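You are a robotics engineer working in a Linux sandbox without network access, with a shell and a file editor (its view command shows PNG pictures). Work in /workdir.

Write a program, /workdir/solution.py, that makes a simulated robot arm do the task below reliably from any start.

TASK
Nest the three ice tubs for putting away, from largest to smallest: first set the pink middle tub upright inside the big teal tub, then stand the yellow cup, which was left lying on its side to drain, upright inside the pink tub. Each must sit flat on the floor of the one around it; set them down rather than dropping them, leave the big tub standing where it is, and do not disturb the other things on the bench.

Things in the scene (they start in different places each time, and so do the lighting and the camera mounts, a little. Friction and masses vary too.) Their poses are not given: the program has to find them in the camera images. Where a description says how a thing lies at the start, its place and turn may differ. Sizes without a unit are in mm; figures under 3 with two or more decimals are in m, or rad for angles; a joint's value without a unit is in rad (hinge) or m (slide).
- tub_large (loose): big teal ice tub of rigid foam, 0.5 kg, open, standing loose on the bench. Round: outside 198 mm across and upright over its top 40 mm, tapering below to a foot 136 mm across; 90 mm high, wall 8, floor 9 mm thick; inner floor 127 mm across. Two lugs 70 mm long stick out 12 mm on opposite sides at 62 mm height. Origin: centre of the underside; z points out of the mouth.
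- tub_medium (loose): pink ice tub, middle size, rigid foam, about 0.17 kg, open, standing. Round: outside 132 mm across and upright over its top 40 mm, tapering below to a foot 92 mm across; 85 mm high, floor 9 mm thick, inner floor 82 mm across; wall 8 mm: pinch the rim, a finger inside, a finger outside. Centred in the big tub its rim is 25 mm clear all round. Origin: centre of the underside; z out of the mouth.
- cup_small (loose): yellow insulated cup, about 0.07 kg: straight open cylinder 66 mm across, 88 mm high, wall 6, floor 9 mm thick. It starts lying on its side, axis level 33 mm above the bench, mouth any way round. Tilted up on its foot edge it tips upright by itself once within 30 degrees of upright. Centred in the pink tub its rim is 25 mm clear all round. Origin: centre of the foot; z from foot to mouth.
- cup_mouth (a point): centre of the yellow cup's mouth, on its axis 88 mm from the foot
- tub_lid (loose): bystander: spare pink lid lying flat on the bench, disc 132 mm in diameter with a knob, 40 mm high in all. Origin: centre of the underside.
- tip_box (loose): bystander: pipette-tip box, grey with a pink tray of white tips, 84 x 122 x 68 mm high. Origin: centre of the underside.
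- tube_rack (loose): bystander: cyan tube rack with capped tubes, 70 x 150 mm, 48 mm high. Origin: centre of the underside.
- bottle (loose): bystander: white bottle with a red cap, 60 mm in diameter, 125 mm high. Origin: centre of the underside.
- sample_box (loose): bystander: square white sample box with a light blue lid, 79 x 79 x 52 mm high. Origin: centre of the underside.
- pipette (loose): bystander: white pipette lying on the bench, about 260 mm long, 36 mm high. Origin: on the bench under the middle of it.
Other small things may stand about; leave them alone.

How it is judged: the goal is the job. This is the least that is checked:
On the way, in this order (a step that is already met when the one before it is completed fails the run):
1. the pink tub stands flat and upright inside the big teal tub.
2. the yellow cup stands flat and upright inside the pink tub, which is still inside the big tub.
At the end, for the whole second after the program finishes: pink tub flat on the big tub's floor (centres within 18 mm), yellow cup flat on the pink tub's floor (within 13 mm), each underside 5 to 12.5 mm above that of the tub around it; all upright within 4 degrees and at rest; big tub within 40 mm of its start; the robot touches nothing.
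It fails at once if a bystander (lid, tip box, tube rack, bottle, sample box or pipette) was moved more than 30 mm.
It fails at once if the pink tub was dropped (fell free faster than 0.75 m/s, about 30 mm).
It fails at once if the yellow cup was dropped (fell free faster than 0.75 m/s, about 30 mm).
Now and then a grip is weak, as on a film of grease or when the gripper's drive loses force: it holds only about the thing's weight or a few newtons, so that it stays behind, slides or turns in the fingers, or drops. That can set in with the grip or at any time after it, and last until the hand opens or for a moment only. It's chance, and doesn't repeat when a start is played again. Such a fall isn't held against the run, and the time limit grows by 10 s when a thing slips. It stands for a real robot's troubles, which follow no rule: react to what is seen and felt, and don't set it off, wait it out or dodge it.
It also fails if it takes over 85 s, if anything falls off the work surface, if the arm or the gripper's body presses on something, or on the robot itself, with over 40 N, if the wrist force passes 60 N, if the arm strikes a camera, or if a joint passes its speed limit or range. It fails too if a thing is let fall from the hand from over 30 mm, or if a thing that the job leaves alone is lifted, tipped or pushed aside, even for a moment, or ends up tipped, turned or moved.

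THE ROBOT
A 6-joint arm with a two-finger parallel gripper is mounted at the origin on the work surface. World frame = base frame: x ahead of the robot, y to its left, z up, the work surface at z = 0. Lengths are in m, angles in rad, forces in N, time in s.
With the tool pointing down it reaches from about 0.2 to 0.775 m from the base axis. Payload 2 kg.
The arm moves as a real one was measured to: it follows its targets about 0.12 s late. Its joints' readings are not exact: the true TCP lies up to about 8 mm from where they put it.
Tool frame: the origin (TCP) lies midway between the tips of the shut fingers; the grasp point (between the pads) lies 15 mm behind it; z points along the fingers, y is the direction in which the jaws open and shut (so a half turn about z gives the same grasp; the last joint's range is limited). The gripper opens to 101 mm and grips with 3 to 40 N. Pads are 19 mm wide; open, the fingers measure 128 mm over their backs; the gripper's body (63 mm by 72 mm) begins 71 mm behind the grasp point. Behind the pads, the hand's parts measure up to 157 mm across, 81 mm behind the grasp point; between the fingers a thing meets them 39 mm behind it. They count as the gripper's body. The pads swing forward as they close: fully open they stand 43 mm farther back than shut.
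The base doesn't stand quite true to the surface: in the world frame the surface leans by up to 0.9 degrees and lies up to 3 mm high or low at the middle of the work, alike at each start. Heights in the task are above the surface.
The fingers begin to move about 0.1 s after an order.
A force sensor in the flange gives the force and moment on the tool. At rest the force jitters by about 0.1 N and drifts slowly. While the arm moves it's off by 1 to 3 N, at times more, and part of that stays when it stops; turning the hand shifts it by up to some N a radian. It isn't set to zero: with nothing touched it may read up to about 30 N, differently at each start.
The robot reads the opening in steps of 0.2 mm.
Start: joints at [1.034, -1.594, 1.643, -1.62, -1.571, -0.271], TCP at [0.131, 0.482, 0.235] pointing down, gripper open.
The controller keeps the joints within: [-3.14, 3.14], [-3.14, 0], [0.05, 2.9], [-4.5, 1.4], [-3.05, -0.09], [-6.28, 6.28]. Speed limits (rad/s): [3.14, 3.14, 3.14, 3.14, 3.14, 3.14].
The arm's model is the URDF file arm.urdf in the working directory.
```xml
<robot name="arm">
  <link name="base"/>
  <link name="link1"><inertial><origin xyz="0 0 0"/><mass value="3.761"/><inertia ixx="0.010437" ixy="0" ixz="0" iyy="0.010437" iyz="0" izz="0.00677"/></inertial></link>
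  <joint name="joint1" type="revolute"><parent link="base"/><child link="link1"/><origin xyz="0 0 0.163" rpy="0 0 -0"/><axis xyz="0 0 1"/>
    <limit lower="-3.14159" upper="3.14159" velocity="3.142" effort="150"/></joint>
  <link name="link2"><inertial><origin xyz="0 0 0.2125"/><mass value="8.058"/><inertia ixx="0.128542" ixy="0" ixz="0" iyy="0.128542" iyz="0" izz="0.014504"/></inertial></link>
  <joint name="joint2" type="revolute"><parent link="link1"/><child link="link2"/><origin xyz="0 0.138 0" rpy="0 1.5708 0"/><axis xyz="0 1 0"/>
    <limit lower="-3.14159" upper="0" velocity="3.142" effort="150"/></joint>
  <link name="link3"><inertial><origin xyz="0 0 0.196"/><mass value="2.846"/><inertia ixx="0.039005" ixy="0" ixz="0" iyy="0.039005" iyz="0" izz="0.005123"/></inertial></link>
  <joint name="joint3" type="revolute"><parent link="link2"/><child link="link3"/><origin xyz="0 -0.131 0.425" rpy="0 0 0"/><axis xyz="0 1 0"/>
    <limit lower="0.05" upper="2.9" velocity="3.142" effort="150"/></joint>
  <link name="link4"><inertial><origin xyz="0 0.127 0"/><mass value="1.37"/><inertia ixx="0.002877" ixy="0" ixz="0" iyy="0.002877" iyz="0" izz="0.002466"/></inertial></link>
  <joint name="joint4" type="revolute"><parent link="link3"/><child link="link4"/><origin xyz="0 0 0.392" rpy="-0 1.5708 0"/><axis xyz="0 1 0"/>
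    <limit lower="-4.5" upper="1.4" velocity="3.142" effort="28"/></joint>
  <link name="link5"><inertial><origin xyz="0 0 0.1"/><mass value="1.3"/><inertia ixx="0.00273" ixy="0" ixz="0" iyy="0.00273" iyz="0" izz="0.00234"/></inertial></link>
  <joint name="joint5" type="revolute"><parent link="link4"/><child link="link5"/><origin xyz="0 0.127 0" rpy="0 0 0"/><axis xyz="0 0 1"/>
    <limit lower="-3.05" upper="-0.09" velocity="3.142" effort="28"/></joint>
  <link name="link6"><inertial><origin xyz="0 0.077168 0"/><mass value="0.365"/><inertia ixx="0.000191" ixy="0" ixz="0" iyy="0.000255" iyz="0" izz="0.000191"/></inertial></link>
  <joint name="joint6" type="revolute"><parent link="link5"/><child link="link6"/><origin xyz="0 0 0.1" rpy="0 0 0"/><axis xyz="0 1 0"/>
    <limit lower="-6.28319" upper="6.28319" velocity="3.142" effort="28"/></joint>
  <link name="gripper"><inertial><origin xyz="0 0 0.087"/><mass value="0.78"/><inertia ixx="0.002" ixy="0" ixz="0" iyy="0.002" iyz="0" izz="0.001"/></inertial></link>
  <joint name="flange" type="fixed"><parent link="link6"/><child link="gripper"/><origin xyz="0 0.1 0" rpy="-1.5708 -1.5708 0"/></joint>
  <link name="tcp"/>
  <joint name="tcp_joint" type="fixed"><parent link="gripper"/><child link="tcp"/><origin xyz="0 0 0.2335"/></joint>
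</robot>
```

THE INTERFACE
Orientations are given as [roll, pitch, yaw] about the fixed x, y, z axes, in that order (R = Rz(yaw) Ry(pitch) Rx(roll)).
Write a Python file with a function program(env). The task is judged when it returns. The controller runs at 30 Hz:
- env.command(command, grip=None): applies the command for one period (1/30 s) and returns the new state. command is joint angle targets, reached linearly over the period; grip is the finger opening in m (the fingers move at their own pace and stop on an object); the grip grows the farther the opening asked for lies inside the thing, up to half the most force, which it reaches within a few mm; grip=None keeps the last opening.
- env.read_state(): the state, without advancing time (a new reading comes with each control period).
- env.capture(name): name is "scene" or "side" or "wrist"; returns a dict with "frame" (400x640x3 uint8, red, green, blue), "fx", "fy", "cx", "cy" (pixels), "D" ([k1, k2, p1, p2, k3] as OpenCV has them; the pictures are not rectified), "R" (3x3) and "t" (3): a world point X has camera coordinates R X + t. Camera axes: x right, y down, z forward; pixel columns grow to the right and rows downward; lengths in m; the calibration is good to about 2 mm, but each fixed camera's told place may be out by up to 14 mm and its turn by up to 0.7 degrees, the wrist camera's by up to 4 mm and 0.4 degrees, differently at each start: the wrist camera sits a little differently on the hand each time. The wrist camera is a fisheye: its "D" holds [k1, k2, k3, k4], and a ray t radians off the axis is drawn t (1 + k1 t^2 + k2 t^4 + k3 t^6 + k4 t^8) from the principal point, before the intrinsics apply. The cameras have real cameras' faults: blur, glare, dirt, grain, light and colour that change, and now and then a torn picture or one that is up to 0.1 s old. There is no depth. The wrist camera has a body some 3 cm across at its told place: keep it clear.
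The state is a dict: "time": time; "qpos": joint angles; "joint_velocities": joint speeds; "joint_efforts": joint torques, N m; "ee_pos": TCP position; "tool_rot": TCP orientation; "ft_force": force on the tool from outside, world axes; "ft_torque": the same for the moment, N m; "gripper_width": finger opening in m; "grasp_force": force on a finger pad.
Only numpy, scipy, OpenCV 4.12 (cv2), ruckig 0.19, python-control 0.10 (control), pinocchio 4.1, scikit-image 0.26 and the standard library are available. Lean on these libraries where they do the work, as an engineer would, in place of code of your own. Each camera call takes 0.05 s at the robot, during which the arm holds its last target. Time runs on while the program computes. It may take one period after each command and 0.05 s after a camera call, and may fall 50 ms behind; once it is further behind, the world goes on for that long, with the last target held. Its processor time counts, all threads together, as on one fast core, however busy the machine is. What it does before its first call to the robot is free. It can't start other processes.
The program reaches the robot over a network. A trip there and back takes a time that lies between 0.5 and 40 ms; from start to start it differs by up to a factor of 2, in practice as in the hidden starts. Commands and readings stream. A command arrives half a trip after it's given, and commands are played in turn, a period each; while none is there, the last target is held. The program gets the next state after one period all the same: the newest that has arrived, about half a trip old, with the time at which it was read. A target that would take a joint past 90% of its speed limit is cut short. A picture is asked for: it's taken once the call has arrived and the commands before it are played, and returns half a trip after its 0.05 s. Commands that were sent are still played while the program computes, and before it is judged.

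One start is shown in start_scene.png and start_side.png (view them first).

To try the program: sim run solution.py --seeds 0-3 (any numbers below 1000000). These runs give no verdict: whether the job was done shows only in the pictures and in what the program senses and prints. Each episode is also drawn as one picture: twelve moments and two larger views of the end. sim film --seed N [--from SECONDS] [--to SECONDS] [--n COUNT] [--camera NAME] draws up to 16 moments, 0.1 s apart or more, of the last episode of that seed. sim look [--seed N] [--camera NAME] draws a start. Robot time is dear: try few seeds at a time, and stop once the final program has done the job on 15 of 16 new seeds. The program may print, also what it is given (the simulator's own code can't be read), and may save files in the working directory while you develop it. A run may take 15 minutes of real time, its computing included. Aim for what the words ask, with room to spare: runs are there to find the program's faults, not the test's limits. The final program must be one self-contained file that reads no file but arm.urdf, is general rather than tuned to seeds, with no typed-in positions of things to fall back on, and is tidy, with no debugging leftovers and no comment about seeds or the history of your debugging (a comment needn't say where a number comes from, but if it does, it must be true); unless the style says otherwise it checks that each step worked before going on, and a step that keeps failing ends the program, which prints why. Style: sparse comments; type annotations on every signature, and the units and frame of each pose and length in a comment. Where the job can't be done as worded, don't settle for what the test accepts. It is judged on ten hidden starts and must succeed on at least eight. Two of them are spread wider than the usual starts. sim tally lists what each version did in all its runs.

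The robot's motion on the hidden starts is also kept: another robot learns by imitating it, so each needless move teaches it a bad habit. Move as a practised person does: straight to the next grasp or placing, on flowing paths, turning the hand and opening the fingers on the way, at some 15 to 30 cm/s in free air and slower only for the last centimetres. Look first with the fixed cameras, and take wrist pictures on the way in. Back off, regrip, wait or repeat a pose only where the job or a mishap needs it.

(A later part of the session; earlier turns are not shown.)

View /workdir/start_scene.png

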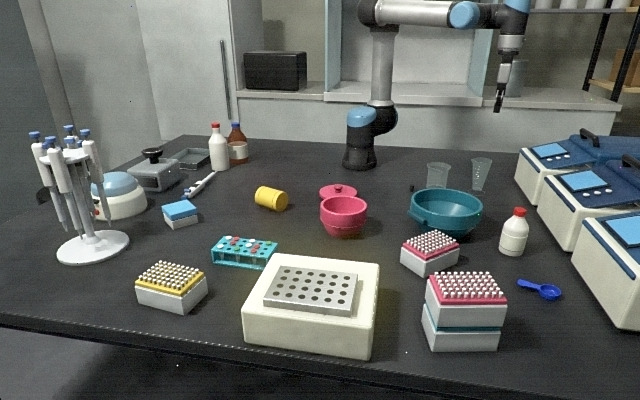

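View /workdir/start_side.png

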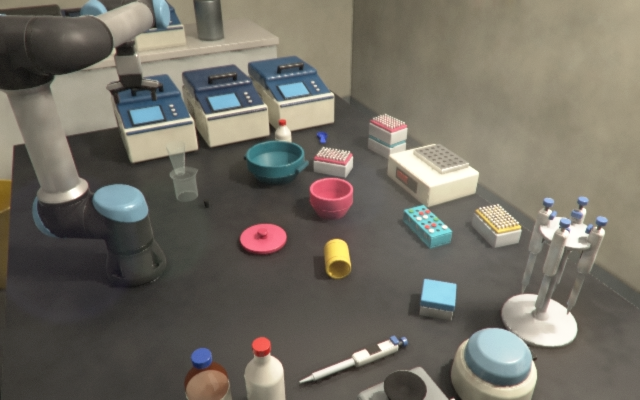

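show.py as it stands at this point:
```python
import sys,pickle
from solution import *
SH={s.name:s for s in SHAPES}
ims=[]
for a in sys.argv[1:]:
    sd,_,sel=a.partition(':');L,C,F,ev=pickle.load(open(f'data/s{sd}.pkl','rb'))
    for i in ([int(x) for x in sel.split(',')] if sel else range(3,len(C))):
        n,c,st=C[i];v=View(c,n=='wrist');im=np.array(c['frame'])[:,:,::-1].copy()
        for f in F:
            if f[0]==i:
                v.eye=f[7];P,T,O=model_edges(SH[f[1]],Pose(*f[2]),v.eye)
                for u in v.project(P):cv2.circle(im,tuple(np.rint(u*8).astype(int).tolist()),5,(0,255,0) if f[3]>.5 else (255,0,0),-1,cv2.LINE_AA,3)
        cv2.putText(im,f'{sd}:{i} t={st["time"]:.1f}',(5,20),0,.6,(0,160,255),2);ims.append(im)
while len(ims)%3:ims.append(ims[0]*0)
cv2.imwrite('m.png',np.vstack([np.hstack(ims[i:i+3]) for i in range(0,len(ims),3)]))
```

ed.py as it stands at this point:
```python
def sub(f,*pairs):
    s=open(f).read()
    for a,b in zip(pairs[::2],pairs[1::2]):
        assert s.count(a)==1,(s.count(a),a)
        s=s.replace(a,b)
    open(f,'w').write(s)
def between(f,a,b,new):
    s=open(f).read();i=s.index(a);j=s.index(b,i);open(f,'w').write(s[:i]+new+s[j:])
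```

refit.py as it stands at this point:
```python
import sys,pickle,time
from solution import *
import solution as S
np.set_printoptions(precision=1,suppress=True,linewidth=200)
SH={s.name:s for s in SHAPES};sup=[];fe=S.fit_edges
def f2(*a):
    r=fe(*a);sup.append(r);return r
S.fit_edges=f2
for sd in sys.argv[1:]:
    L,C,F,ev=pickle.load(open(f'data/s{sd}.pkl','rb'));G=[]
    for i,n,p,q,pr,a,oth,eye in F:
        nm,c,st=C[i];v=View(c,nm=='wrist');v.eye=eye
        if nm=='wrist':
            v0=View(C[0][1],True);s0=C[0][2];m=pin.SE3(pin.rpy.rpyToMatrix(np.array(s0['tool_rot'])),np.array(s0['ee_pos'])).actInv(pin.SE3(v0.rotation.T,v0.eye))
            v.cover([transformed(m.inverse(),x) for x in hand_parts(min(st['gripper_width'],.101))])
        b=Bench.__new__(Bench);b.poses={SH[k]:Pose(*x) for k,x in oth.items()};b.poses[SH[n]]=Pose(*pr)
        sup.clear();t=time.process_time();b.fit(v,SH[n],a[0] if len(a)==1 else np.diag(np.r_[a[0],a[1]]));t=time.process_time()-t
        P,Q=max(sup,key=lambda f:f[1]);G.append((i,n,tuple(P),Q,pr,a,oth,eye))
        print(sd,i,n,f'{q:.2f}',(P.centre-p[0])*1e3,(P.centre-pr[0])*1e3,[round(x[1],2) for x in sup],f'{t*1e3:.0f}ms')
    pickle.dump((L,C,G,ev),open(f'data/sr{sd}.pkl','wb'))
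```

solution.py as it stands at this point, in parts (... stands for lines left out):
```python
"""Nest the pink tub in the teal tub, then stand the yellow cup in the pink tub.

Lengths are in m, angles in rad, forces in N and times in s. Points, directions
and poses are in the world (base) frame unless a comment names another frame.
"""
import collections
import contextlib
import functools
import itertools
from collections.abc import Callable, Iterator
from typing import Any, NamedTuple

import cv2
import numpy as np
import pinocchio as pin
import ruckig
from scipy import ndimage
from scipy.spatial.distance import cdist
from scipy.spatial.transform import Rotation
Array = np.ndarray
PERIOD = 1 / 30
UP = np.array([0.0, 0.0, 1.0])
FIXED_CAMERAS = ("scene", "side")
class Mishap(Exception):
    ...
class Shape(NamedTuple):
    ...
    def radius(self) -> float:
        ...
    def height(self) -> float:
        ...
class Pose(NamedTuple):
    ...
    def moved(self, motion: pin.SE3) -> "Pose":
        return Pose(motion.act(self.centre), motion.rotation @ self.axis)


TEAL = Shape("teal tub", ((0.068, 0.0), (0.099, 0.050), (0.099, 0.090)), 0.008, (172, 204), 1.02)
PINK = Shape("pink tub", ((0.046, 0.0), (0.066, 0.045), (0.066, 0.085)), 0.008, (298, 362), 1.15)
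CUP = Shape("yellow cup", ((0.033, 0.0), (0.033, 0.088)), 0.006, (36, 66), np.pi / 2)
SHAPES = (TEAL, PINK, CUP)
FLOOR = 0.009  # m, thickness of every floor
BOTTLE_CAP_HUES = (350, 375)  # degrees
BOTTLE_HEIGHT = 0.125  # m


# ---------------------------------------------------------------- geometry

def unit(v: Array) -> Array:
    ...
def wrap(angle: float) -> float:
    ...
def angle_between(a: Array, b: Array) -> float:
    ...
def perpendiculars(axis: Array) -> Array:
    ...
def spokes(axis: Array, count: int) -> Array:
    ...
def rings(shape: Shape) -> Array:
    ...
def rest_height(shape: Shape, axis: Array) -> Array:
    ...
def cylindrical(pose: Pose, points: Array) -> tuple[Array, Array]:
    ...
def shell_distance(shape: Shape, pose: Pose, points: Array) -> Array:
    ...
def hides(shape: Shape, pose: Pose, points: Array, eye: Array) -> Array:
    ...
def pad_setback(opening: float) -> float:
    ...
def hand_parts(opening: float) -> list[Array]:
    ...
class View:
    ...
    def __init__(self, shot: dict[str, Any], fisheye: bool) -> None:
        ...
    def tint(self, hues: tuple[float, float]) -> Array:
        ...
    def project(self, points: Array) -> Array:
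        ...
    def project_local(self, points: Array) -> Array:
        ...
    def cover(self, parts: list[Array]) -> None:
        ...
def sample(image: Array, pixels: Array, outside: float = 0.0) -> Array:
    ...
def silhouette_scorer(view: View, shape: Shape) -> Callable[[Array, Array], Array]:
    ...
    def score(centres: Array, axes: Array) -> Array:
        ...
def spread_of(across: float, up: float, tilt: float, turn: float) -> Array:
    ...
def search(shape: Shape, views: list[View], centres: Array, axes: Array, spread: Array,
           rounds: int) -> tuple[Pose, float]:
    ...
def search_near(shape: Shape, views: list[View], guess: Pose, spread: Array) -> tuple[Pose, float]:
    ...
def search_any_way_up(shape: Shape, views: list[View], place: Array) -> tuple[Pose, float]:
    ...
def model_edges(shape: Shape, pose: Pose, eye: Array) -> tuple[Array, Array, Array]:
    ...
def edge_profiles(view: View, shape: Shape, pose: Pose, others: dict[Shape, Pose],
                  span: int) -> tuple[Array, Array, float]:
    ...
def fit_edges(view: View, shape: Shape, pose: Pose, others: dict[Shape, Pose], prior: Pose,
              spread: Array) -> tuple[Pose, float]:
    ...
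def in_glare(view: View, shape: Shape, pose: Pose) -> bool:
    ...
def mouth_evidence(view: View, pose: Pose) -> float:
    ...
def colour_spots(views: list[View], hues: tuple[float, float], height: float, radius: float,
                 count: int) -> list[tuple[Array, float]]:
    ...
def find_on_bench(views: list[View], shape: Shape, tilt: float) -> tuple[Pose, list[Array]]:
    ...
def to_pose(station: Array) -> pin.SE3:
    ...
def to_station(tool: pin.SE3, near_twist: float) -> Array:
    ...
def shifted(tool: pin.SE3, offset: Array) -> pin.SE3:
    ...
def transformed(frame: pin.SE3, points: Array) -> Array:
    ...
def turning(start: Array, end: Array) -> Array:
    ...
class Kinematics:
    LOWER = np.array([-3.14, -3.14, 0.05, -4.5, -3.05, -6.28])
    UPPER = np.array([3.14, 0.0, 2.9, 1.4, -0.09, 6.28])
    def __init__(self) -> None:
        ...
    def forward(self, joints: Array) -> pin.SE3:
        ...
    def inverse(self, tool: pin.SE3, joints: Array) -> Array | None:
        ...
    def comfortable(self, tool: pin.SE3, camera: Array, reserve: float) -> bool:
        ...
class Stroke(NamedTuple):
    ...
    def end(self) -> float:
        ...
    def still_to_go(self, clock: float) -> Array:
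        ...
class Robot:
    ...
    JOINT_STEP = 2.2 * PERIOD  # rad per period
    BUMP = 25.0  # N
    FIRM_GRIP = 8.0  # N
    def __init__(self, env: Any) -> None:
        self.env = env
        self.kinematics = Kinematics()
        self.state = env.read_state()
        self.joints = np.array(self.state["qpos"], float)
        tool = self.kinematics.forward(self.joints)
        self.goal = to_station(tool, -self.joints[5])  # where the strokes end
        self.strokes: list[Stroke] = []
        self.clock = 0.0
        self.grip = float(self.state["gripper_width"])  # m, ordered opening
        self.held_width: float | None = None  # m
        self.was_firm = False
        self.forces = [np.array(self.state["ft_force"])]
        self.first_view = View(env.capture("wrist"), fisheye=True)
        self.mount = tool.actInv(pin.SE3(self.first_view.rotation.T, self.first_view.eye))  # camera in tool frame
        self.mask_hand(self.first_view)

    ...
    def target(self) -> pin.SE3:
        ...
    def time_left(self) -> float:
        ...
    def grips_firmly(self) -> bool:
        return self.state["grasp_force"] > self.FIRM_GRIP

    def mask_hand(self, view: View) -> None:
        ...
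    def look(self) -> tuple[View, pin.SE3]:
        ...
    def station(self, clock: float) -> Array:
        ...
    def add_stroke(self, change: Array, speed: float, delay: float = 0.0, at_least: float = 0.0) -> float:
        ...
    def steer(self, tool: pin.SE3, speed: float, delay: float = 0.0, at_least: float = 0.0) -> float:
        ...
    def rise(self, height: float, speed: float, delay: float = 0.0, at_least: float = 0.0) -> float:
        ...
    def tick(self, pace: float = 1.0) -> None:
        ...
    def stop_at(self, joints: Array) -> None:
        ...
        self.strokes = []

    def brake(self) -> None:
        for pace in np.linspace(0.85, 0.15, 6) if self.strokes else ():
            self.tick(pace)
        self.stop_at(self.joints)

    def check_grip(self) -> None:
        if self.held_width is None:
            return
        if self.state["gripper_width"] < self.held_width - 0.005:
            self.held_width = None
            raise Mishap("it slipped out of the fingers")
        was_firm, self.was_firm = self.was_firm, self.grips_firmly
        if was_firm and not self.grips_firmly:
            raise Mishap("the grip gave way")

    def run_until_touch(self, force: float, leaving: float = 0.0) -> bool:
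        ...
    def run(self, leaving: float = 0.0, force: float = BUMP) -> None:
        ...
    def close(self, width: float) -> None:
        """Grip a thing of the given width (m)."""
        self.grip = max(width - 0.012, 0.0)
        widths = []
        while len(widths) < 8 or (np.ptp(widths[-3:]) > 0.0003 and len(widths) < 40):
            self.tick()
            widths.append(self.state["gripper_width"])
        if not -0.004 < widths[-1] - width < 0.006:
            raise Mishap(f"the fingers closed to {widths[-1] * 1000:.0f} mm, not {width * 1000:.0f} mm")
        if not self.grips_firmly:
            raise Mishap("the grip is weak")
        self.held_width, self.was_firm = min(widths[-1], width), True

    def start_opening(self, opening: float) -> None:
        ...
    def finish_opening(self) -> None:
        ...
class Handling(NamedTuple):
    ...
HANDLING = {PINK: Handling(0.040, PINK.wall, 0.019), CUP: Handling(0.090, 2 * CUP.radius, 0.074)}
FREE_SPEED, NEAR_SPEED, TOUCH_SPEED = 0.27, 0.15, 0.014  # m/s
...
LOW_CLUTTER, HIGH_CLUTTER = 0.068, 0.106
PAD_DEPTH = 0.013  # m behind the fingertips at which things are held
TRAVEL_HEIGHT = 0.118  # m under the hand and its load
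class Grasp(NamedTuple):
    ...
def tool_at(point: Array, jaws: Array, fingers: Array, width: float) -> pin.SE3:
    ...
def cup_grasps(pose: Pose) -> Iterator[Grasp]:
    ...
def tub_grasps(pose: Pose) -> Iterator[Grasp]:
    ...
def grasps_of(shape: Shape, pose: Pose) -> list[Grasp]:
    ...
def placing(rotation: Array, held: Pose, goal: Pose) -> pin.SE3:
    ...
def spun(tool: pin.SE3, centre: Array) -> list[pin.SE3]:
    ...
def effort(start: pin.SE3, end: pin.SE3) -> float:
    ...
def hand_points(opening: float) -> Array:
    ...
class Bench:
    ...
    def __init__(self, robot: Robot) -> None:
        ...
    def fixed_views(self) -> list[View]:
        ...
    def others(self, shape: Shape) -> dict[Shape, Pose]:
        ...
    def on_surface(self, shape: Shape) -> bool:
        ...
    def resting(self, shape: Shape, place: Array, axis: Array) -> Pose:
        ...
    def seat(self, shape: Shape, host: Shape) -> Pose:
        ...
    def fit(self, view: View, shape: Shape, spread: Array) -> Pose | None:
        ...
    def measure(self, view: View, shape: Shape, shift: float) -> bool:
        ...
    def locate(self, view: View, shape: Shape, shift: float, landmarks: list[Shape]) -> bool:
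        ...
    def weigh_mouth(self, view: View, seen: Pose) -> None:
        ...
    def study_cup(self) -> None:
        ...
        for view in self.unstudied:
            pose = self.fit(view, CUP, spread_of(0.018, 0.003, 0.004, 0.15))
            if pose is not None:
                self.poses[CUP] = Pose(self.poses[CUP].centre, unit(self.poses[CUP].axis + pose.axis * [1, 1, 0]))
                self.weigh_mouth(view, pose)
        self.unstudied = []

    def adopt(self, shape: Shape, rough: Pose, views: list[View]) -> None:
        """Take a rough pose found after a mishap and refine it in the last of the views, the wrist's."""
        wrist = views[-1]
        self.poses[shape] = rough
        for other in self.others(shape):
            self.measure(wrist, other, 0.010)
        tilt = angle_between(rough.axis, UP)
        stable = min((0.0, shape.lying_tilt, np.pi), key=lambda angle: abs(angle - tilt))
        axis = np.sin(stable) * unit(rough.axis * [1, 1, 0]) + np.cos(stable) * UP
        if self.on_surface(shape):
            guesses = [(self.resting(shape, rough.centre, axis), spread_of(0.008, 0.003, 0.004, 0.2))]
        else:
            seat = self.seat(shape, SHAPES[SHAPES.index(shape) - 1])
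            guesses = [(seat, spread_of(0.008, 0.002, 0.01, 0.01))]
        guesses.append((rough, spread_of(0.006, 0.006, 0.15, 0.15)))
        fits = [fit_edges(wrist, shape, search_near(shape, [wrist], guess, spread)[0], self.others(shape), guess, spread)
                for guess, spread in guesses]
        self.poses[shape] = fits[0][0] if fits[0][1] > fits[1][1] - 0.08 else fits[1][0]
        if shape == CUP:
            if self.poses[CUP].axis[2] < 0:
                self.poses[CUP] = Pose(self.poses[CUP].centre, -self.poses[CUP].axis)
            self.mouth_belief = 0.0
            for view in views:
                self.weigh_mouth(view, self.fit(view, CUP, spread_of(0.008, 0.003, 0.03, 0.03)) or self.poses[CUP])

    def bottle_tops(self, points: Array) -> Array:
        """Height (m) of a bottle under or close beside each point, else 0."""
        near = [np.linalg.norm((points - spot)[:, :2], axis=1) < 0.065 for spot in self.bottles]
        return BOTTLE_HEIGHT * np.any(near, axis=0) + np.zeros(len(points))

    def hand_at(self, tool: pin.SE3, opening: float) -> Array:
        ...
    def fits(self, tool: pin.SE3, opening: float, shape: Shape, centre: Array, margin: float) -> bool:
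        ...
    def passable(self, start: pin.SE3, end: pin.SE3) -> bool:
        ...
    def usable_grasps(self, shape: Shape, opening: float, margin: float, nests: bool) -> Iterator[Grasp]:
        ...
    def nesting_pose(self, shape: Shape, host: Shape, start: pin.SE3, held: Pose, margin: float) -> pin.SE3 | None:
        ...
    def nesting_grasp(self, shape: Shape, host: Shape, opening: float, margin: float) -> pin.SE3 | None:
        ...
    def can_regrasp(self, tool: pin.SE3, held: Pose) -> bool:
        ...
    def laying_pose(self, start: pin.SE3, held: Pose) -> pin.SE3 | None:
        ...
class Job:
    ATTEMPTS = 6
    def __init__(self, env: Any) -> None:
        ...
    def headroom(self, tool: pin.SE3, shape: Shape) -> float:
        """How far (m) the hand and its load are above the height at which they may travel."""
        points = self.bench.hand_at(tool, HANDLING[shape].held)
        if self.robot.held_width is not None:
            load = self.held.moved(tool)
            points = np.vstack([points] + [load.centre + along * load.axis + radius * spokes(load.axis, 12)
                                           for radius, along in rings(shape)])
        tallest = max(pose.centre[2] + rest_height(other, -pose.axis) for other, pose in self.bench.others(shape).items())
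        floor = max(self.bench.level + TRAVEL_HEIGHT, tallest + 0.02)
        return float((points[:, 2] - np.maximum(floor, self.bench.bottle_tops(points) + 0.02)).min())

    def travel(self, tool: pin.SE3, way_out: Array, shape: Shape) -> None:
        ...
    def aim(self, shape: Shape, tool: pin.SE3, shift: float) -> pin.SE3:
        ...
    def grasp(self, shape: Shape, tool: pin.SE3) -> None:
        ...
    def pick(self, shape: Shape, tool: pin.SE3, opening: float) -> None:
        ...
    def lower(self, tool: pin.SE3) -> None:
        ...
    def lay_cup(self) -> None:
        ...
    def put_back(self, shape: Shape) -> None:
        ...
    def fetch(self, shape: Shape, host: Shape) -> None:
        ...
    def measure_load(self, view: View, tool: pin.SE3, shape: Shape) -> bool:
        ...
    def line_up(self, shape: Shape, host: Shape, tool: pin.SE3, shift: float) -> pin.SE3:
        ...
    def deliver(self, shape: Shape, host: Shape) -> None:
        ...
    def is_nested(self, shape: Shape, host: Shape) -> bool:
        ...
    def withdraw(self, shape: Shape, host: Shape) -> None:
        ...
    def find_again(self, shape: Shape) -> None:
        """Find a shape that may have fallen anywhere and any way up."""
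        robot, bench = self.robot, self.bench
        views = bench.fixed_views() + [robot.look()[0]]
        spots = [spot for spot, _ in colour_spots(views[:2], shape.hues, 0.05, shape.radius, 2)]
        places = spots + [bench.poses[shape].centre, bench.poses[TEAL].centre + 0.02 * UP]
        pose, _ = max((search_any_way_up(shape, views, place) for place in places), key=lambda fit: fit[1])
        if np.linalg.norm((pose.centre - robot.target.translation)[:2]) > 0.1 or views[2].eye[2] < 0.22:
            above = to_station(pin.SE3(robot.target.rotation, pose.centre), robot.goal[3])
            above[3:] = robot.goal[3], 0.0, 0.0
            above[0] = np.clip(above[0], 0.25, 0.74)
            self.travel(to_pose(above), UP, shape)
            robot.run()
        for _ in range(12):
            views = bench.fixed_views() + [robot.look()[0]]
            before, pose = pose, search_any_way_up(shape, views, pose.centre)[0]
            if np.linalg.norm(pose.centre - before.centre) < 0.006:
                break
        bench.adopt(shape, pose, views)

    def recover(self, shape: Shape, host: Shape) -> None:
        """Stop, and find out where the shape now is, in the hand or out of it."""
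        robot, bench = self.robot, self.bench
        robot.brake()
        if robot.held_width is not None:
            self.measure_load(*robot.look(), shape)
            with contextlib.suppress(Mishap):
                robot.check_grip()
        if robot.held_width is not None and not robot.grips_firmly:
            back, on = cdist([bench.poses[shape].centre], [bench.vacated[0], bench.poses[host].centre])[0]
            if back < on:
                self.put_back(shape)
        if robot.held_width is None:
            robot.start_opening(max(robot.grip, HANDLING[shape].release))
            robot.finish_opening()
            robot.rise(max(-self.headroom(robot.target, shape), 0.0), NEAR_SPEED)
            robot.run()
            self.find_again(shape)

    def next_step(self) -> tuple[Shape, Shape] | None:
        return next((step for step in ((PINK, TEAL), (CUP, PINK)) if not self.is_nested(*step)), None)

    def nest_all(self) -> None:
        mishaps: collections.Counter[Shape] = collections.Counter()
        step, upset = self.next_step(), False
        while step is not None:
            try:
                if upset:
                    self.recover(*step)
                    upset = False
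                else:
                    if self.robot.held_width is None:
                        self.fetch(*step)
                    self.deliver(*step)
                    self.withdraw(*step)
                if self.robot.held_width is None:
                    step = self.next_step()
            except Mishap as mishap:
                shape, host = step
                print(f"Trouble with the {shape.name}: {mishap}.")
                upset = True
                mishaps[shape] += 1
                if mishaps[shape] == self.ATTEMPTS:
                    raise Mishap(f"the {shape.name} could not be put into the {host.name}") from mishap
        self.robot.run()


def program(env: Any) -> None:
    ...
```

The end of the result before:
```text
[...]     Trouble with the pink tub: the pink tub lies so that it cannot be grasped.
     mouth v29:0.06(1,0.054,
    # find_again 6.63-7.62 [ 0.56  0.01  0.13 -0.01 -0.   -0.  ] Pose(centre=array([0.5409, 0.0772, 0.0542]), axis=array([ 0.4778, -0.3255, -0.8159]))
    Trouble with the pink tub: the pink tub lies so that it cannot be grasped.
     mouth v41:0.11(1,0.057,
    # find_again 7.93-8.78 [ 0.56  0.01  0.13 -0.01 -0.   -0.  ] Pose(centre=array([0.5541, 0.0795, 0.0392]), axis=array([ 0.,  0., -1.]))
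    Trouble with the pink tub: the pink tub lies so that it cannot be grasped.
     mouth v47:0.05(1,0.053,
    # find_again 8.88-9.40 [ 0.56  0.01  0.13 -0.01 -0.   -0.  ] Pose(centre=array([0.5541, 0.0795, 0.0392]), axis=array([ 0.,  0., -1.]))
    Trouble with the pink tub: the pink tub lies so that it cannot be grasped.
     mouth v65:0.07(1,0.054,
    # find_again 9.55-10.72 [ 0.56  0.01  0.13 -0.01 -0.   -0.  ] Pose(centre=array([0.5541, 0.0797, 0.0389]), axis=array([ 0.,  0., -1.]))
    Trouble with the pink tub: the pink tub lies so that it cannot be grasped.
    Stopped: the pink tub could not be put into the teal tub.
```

```bash
cd /workdir; p=$(sim film --seed 5 --from 4.9 --to 6.4 --n 16 --camera side | grep -o '/workdir.*png'); cp $p m2.png; cp data/s5.pkl data/sflip.pkl; python - <<'E'
import pickle,numpy as np
L,C,F,ev=pickle.load(open('data/s5.pkl','rb'))
for q,g,s in L:
    if 4.6<s['time']<5.9:print(round(s['time'],2),round(s['ee_pos'][2],4),round(s['gripper_width'],4),round(s['grasp_force'],2),s['ft_force'].round(1),s['ft_torque'].round(2))
E
python show.py 5:5,14,47
```

View /workdir/m2.png

View /workdir/m.png

```text
4.62 0.0522 0.0088 16.49 [ 4.9 -6.4  0.7] [-0.45 -0.44 -0.06]
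4.65 0.0521 0.0088 16.33 [ 4.2 -6.6  0.8] [-0.42 -0.26  0.04]
4.68 0.0521 0.0088 16.34 [ 3.8 -6.3  1. ] [-0.45 -0.23  0.03]
4.72 0.0522 0.0088 16.33 [ 4.3 -6.6  1.1] [-0.44 -0.26  0.01]
4.75 0.0522 0.0088 16.32 [ 4.2 -6.6  0.5] [-0.43 -0.29  0.02]
4.78 0.0522 0.0084 12.1 [ 4.1 -6.7 -0.5] [-0.46 -0.26 -0.07]
4.82 0.0524 0.0076 14.1 [ 1.7 -6.6 -1.5] [-0.56  0.42  0.21]
4.85 0.0528 0.0076 10.33 [ 4.7 -6.6 -1.9] [-0.66 -0.53  0.01]
4.88 0.0536 0.0076 10.29 [ 3.7 -6.  -2.8] [-0.53 -0.28  0.02]
4.92 0.055 0.0076 9.69 [ 4.  -6.3 -2.9] [-0.53 -0.26  0.02]
4.95 0.057 0.0076 9.25 [ 3.7 -5.7 -2.9] [-0.5  -0.27  0.02]
4.98 0.0598 0.0076 9.26 [ 3.6 -6.3 -3. ] [-0.47 -0.26  0.02]
5.02 0.0634 0.0076 9.27 [ 4.3 -5.6 -3.6] [-0.48 -0.27  0.01]
5.05 0.0678 0.0074 9.27 [ 3.6 -5.8 -3.6] [-0.49 -0.26  0.01]
5.08 0.073 0.0074 9.27 [ 4.1 -5.3 -3.2] [-0.49 -0.27  0.02]
5.12 0.079 0.0073 9.25 [ 4.4 -5.7 -2.6] [-0.42 -0.27  0.02]
5.15 0.0856 0.0053 0.0 [ 5.1 -5.5 -1.3] [-0.43 -0.27  0.01]
5.18 0.0927 0.0006 0.0 [ 4.6 -6.9 -1. ] [-0.44 -0.27  0.01]
5.22 0.1 0.0 0.0 [ 4.5 -7.  -0.8] [-0.43 -0.26  0.02]
5.25 0.1072 0.0 0.0 [ 4.1 -5.9 -0.6] [-0.43 -0.29  0.  ]
5.28 0.1139 -0.0 0.0 [ 4.5 -6.7 -0.7] [-0.44 -0.28  0.02]
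5.32 0.1197 -0.0 0.0 [ 4.3 -6.2 -0.5] [-0.43 -0.28  0.02]
5.35 0.1245 -0.0 0.0 [ 4.3 -5.7 -0.9] [-0.44 -0.28  0.01]
5.55 0.1345 -0.0 0.0 [ 4.7 -6.8 -2. ] [-0.46 -0.28  0.02]
5.58 0.1346 -0.0 0.0 [ 4.5 -6.4 -1.7] [-0.48 -0.29  0.01]
5.62 0.1347 -0.0 0.0 [ 4.2 -7.  -2. ] [-0.47 -0.28  0.01]
5.65 0.1347 0.0021 0.0 [ 4.  -6.6 -2.2] [-0.46 -0.29  0.01]
5.68 0.1347 0.0061 0.0 [ 4.4 -6.8 -1.4] [-0.47 -0.29  0.01]
5.72 0.1347 0.0103 0.0 [ 4.  -6.6 -1.5] [-0.47 -0.29  0.01]
5.75 0.1348 0.0145 0.0 [ 4.5 -6.8 -1.7] [-0.45 -0.29  0.01]
5.78 0.1348 0.0183 0.0 [ 4.3 -7.  -1.4] [-0.46 -0.29  0.02]
5.82 0.1348 0.0189 0.0 [ 4.1 -7.3 -1.5] [-0.47 -0.29  0.01]
5.85 0.1348 0.0189 0.0 [ 4.5 -7.  -1.5] [-0.46 -0.29  0.01]
```

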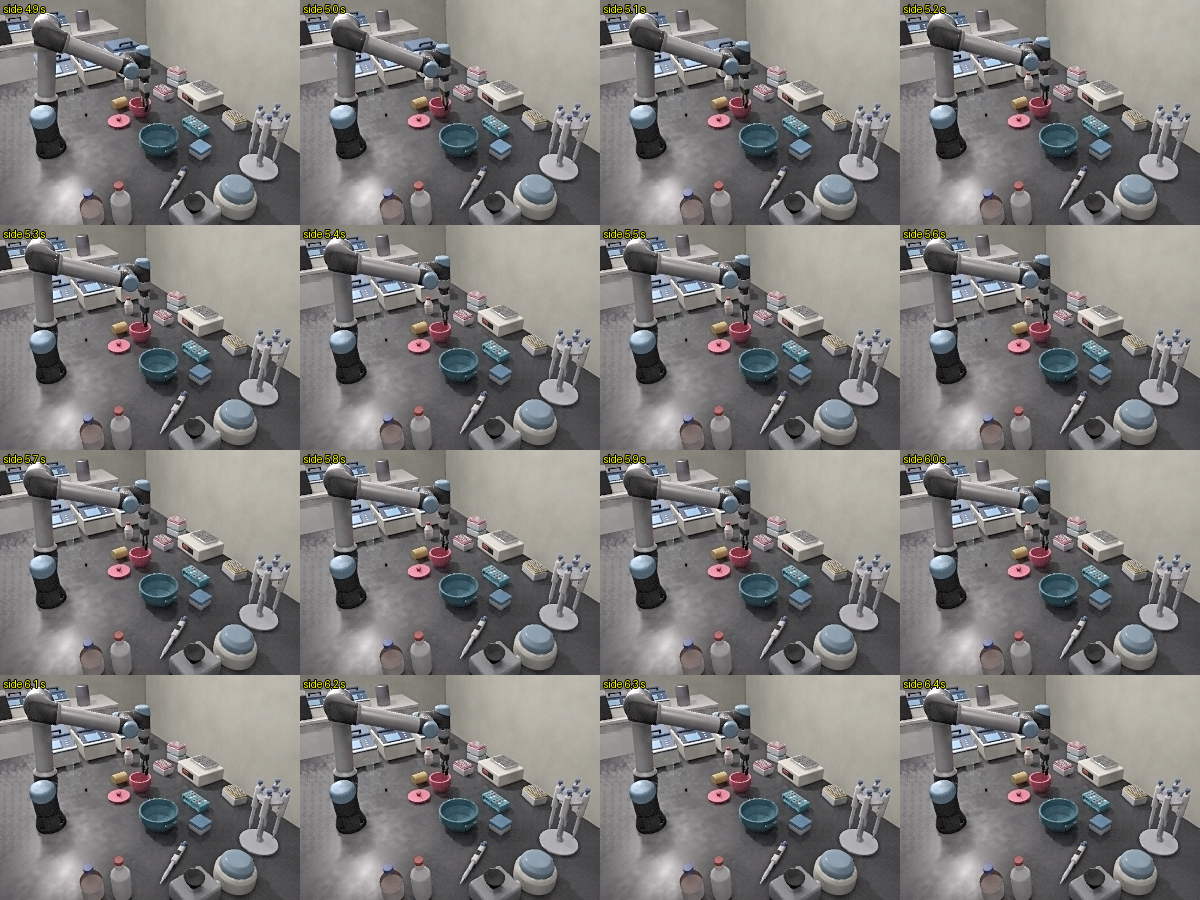

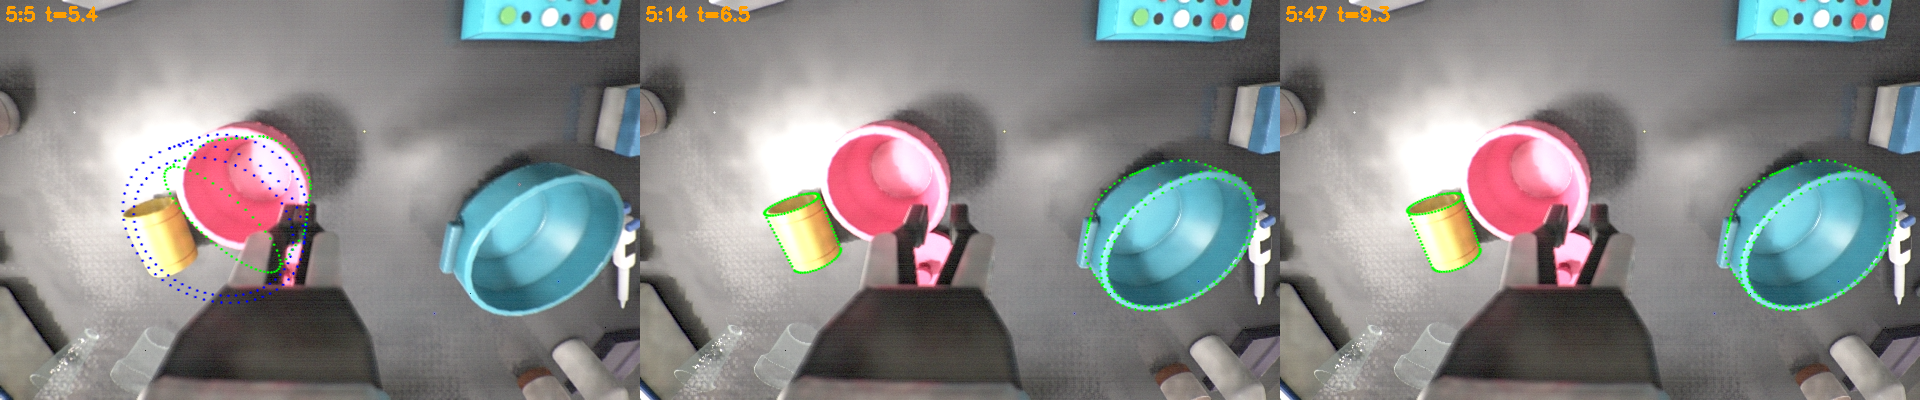

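```bash
cd /workdir; python - <<'E' 2>&1
from ed import *
f='src/p2.py'
between(f,"    def adopt(","    def bottle_tops",'''    def identify(self, shape: Shape, place: Array, views: list[View]) -> Pose:
        """How a shape has come to rest about a place (m). The last of the views is the wrist's."""
        self.poses[shape], _ = search_any_way_up(shape, views, place)
        centre, axis = self.poses[shape]
        guesses = [(Pose(centre, way_up), spread_of(0.006, 0.006, 0.25, 0.25), 0.0) for way_up in (axis, -axis, UP)]
        if self.on_surface(shape):
            lying = np.sin(shape.lying_tilt) * spokes(UP, 3) + np.cos(shape.lying_tilt) * UP
            guesses += [(self.resting(shape, centre, way_up), spread_of(0.010, 0.003, 0.004, 0.7), 0.1)
                        for way_up in (UP, *lying)]
        else:
            guesses.append((self.seat(shape, HOSTS[shape]), spread_of(0.008, 0.002, 0.01, 0.01), 0.05))
        rated = []
        for guess, spread, stability in guesses:
            rough, fill = search_near(shape, views, guess, spread)
            closer, _ = search_near(shape, views[-1:], rough, 0.4 * spread)
            for start in (rough, closer):
                pose, support = fit_edges(views[-1], shape, start, self.others(shape), rough, spread)
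                rated.append((support + fill + stability, pose))
        return max(rated, key=lambda rating: rating[0])[1]

    def adopt(self, shape: Shape, pose: Pose, views: list[View]) -> None:
        """Take a pose found after a mishap, which may also have shifted the other things."""
        self.poses[shape] = pose
        for other in self.others(shape):
            self.measure(views[-1], other, 0.010)
        if shape == CUP:
            self.poses[CUP] = Pose(pose.centre, pose.axis if pose.axis[2] > 0 else -pose.axis)
            self.mouth_belief = 0.0
            for view in views:
                self.weigh_mouth(view, self.fit(view, CUP, spread_of(0.008, 0.003, 0.03, 0.03)) or pose)

''')
between(f,"        for _ in range(12):\n            views = bench.fixed_views()","    def recover(",'''        sightings = []
        while len(sightings) < 2 or (len(sightings) < 12 and np.linalg.norm(sightings[-1] - sightings[-2]) > 0.004):
            views = bench.fixed_views() + [robot.look()[0]]
            pose = bench.identify(shape, pose.centre, views)
            sightings.append(pose.centre)
        bench.adopt(shape, pose, views)

''')
sub(f,'''        if robot.held_width is not None:
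            self.measure_load(*robot.look(), shape)
            with contextlib.suppress(Mishap):
                robot.check_grip()
        if robot.held_width is not None and not robot.grips_firmly:
''','''        if robot.holds():
            self.measure_load(*robot.look(), shape)
        if robot.holds() and not robot.grips_firmly:
''',
'''        if robot.held_width is None:
            robot.start_opening(max''','''        if not robot.holds():
            robot.start_opening(max''',
"if self.robot.held_width is None:\n                        self.fetch","if not self.robot.holds():\n                        self.fetch",
"if self.robot.held_width is None:\n                    step","if not self.robot.holds():\n                    step",
"if self.robot.held_width is not None:\n            load","if self.robot.holds():\n            load",
'''    def check_grip(self) -> None:
        if self.held_width is None:
            return
        if self.state["gripper_width"] < self.held_width - 0.005:
            self.held_width = None
''','''    def holds(self) -> bool:
        return self.held_width is not None and self.state["gripper_width"] > self.held_width - 0.005

    def check_grip(self) -> None:
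        if self.held_width is None:
            return
        if not self.holds():
''',
'self.state["grasp_force"] > self.FIRM_GRIP\n','self.state["grasp_force"] > 0.7 * self.held_force\n',
"        self.was_firm = False\n","        self.held_force = 0.0  # N, as the fingers closed\n        self.was_firm = False\n",
'''        if not self.grips_firmly:
            raise Mishap("the grip is weak")''','''        self.held_force = self.state["grasp_force"]
        if self.held_force < self.FIRM_GRIP:
            raise Mishap("the grip is weak")''',
"for step in ((PINK, TEAL), (CUP, PINK)) if","for step in HOSTS.items() if")
sub('src/p1.py',"import contextlib\n","","SHAPES = (TEAL, PINK, CUP)\n","SHAPES = (TEAL, PINK, CUP)\nHOSTS = {PINK: TEAL, CUP: PINK}  # what goes into what, in order\n")
import pickle,numpy as np
for sd in [0,2,6,7,8,9,10,11,12,13,14,16,17,18,19,20]:
    L,C,F,ev=pickle.load(open(f'data/s{sd}.pkl','rb'));o=[]
    for G in (0.,.054):
        f=np.array([s['grasp_force'] for q,g,s in L if abs(g-G)<1e-6]);f=f[f>0][1:];o.append((f[:3].round(1),f.min().round(1)))
    print(sd,o)
E
cat src/p1.py src/p2.py > solution.py; OMP_NUM_THREADS=1 python refit.py 0 6 7 8 9 10 11 12 13 14 16 17 18 19 20 > rf.txt 2>&1; python - <<'E'
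import re
for l in open('/workdir/rf.txt'):
    p=l.split();b=max(map(float,re.findall(r'\d\.\d+',l[l.rindex('['):l.rindex(']')])))
    if b<.72 and not(p[2]=='yellow' and int(p[1])<8):print(p[:5],b)
E
```

```text
0 [(array([17.9, 17.3, 17.3]), np.float64(17.0)), (array([26.8, 26.8, 26.8]), np.float64(26.7))]
2 [(array([ 9.8, 23.2, 19.5]), np.float64(9.8)), (array([24.7, 24.7, 24.7]), np.float64(22.8))]
6 [(array([18. , 18.6, 18.6]), np.float64(18.0)), (array([25.5, 25.7, 25.7]), np.float64(25.5))]
7 [(array([17.8, 18.1, 18. ]), np.float64(17.7)), (array([26.6, 26.6, 26.6]), np.float64(26.5))]
8 [(array([18.3, 18. , 18. ]), np.float64(17.2)), (array([24.5, 24.5, 24.5]), np.float64(24.3))]
9 [(array([17.1, 17.1, 17.1]), np.float64(16.9)), (array([25.1, 25.1, 25.1]), np.float64(25.0))]
10 [(array([ 2.1, 16.6, 16.7]), np.float64(2.1)), (array([22. , 22.5, 22.5]), np.float64(22.0))]
11 [(array([ 0.2, 15.6, 17.2]), np.float64(0.2)), (array([26.3, 26.4, 26.4]), np.float64(26.2))]
12 [(array([16.8, 16.9, 16.9]), np.float64(16.6)), (array([23.8, 24. , 24. ]), np.float64(23.8))]
13 [(array([ 9.3, 18.8, 19.8]), np.float64(9.3)), (array([23.1, 23.1, 23.1]), np.float64(22.9))]
14 [(array([17.5, 17.5, 17.5]), np.float64(17.1)), (array([26., 26., 26.]), np.float64(8.7))]
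16 [(array([18. , 18.1, 18.1]), np.float64(17.1)), (array([21.8, 22.4, 22.4]), np.float64(21.8))]
17 [(array([18.5, 19. , 18.8]), np.float64(18.3)), (array([22.8, 22.8, 22.8]), np.float64(22.6))]
18 [(array([11.8, 20.8, 20.8]), np.float64(11.8)), (array([25.6, 25.6, 25.6]), np.float64(25.5))]
19 [(array([16.7, 16.7, 16.7]), np.float64(16.6)), (array([21.7, 22.5, 22.6]), np.float64(21.7))]
20 [(array([12.6, 17.6, 18.4]), np.float64(12.6)), (array([24.8, 24.8, 24.8]), np.float64(24.7))]
['0', '7', 'pink', 'tub', '0.65'] 0.71
['0', '12', 'pink', 'tub', '0.52'] 0.6
['0', '13', 'yellow', 'cup', '0.49'] 0.52
['0', '13', 'pink', 'tub', '0.63'] 0.69
['8', '12', 'yellow', 'cup', '0.82'] 0.7
['9', '12', 'yellow', 'cup', '0.69'] 0.69
['17', '12', 'yellow', 'cup', '0.70'] 0.7
```

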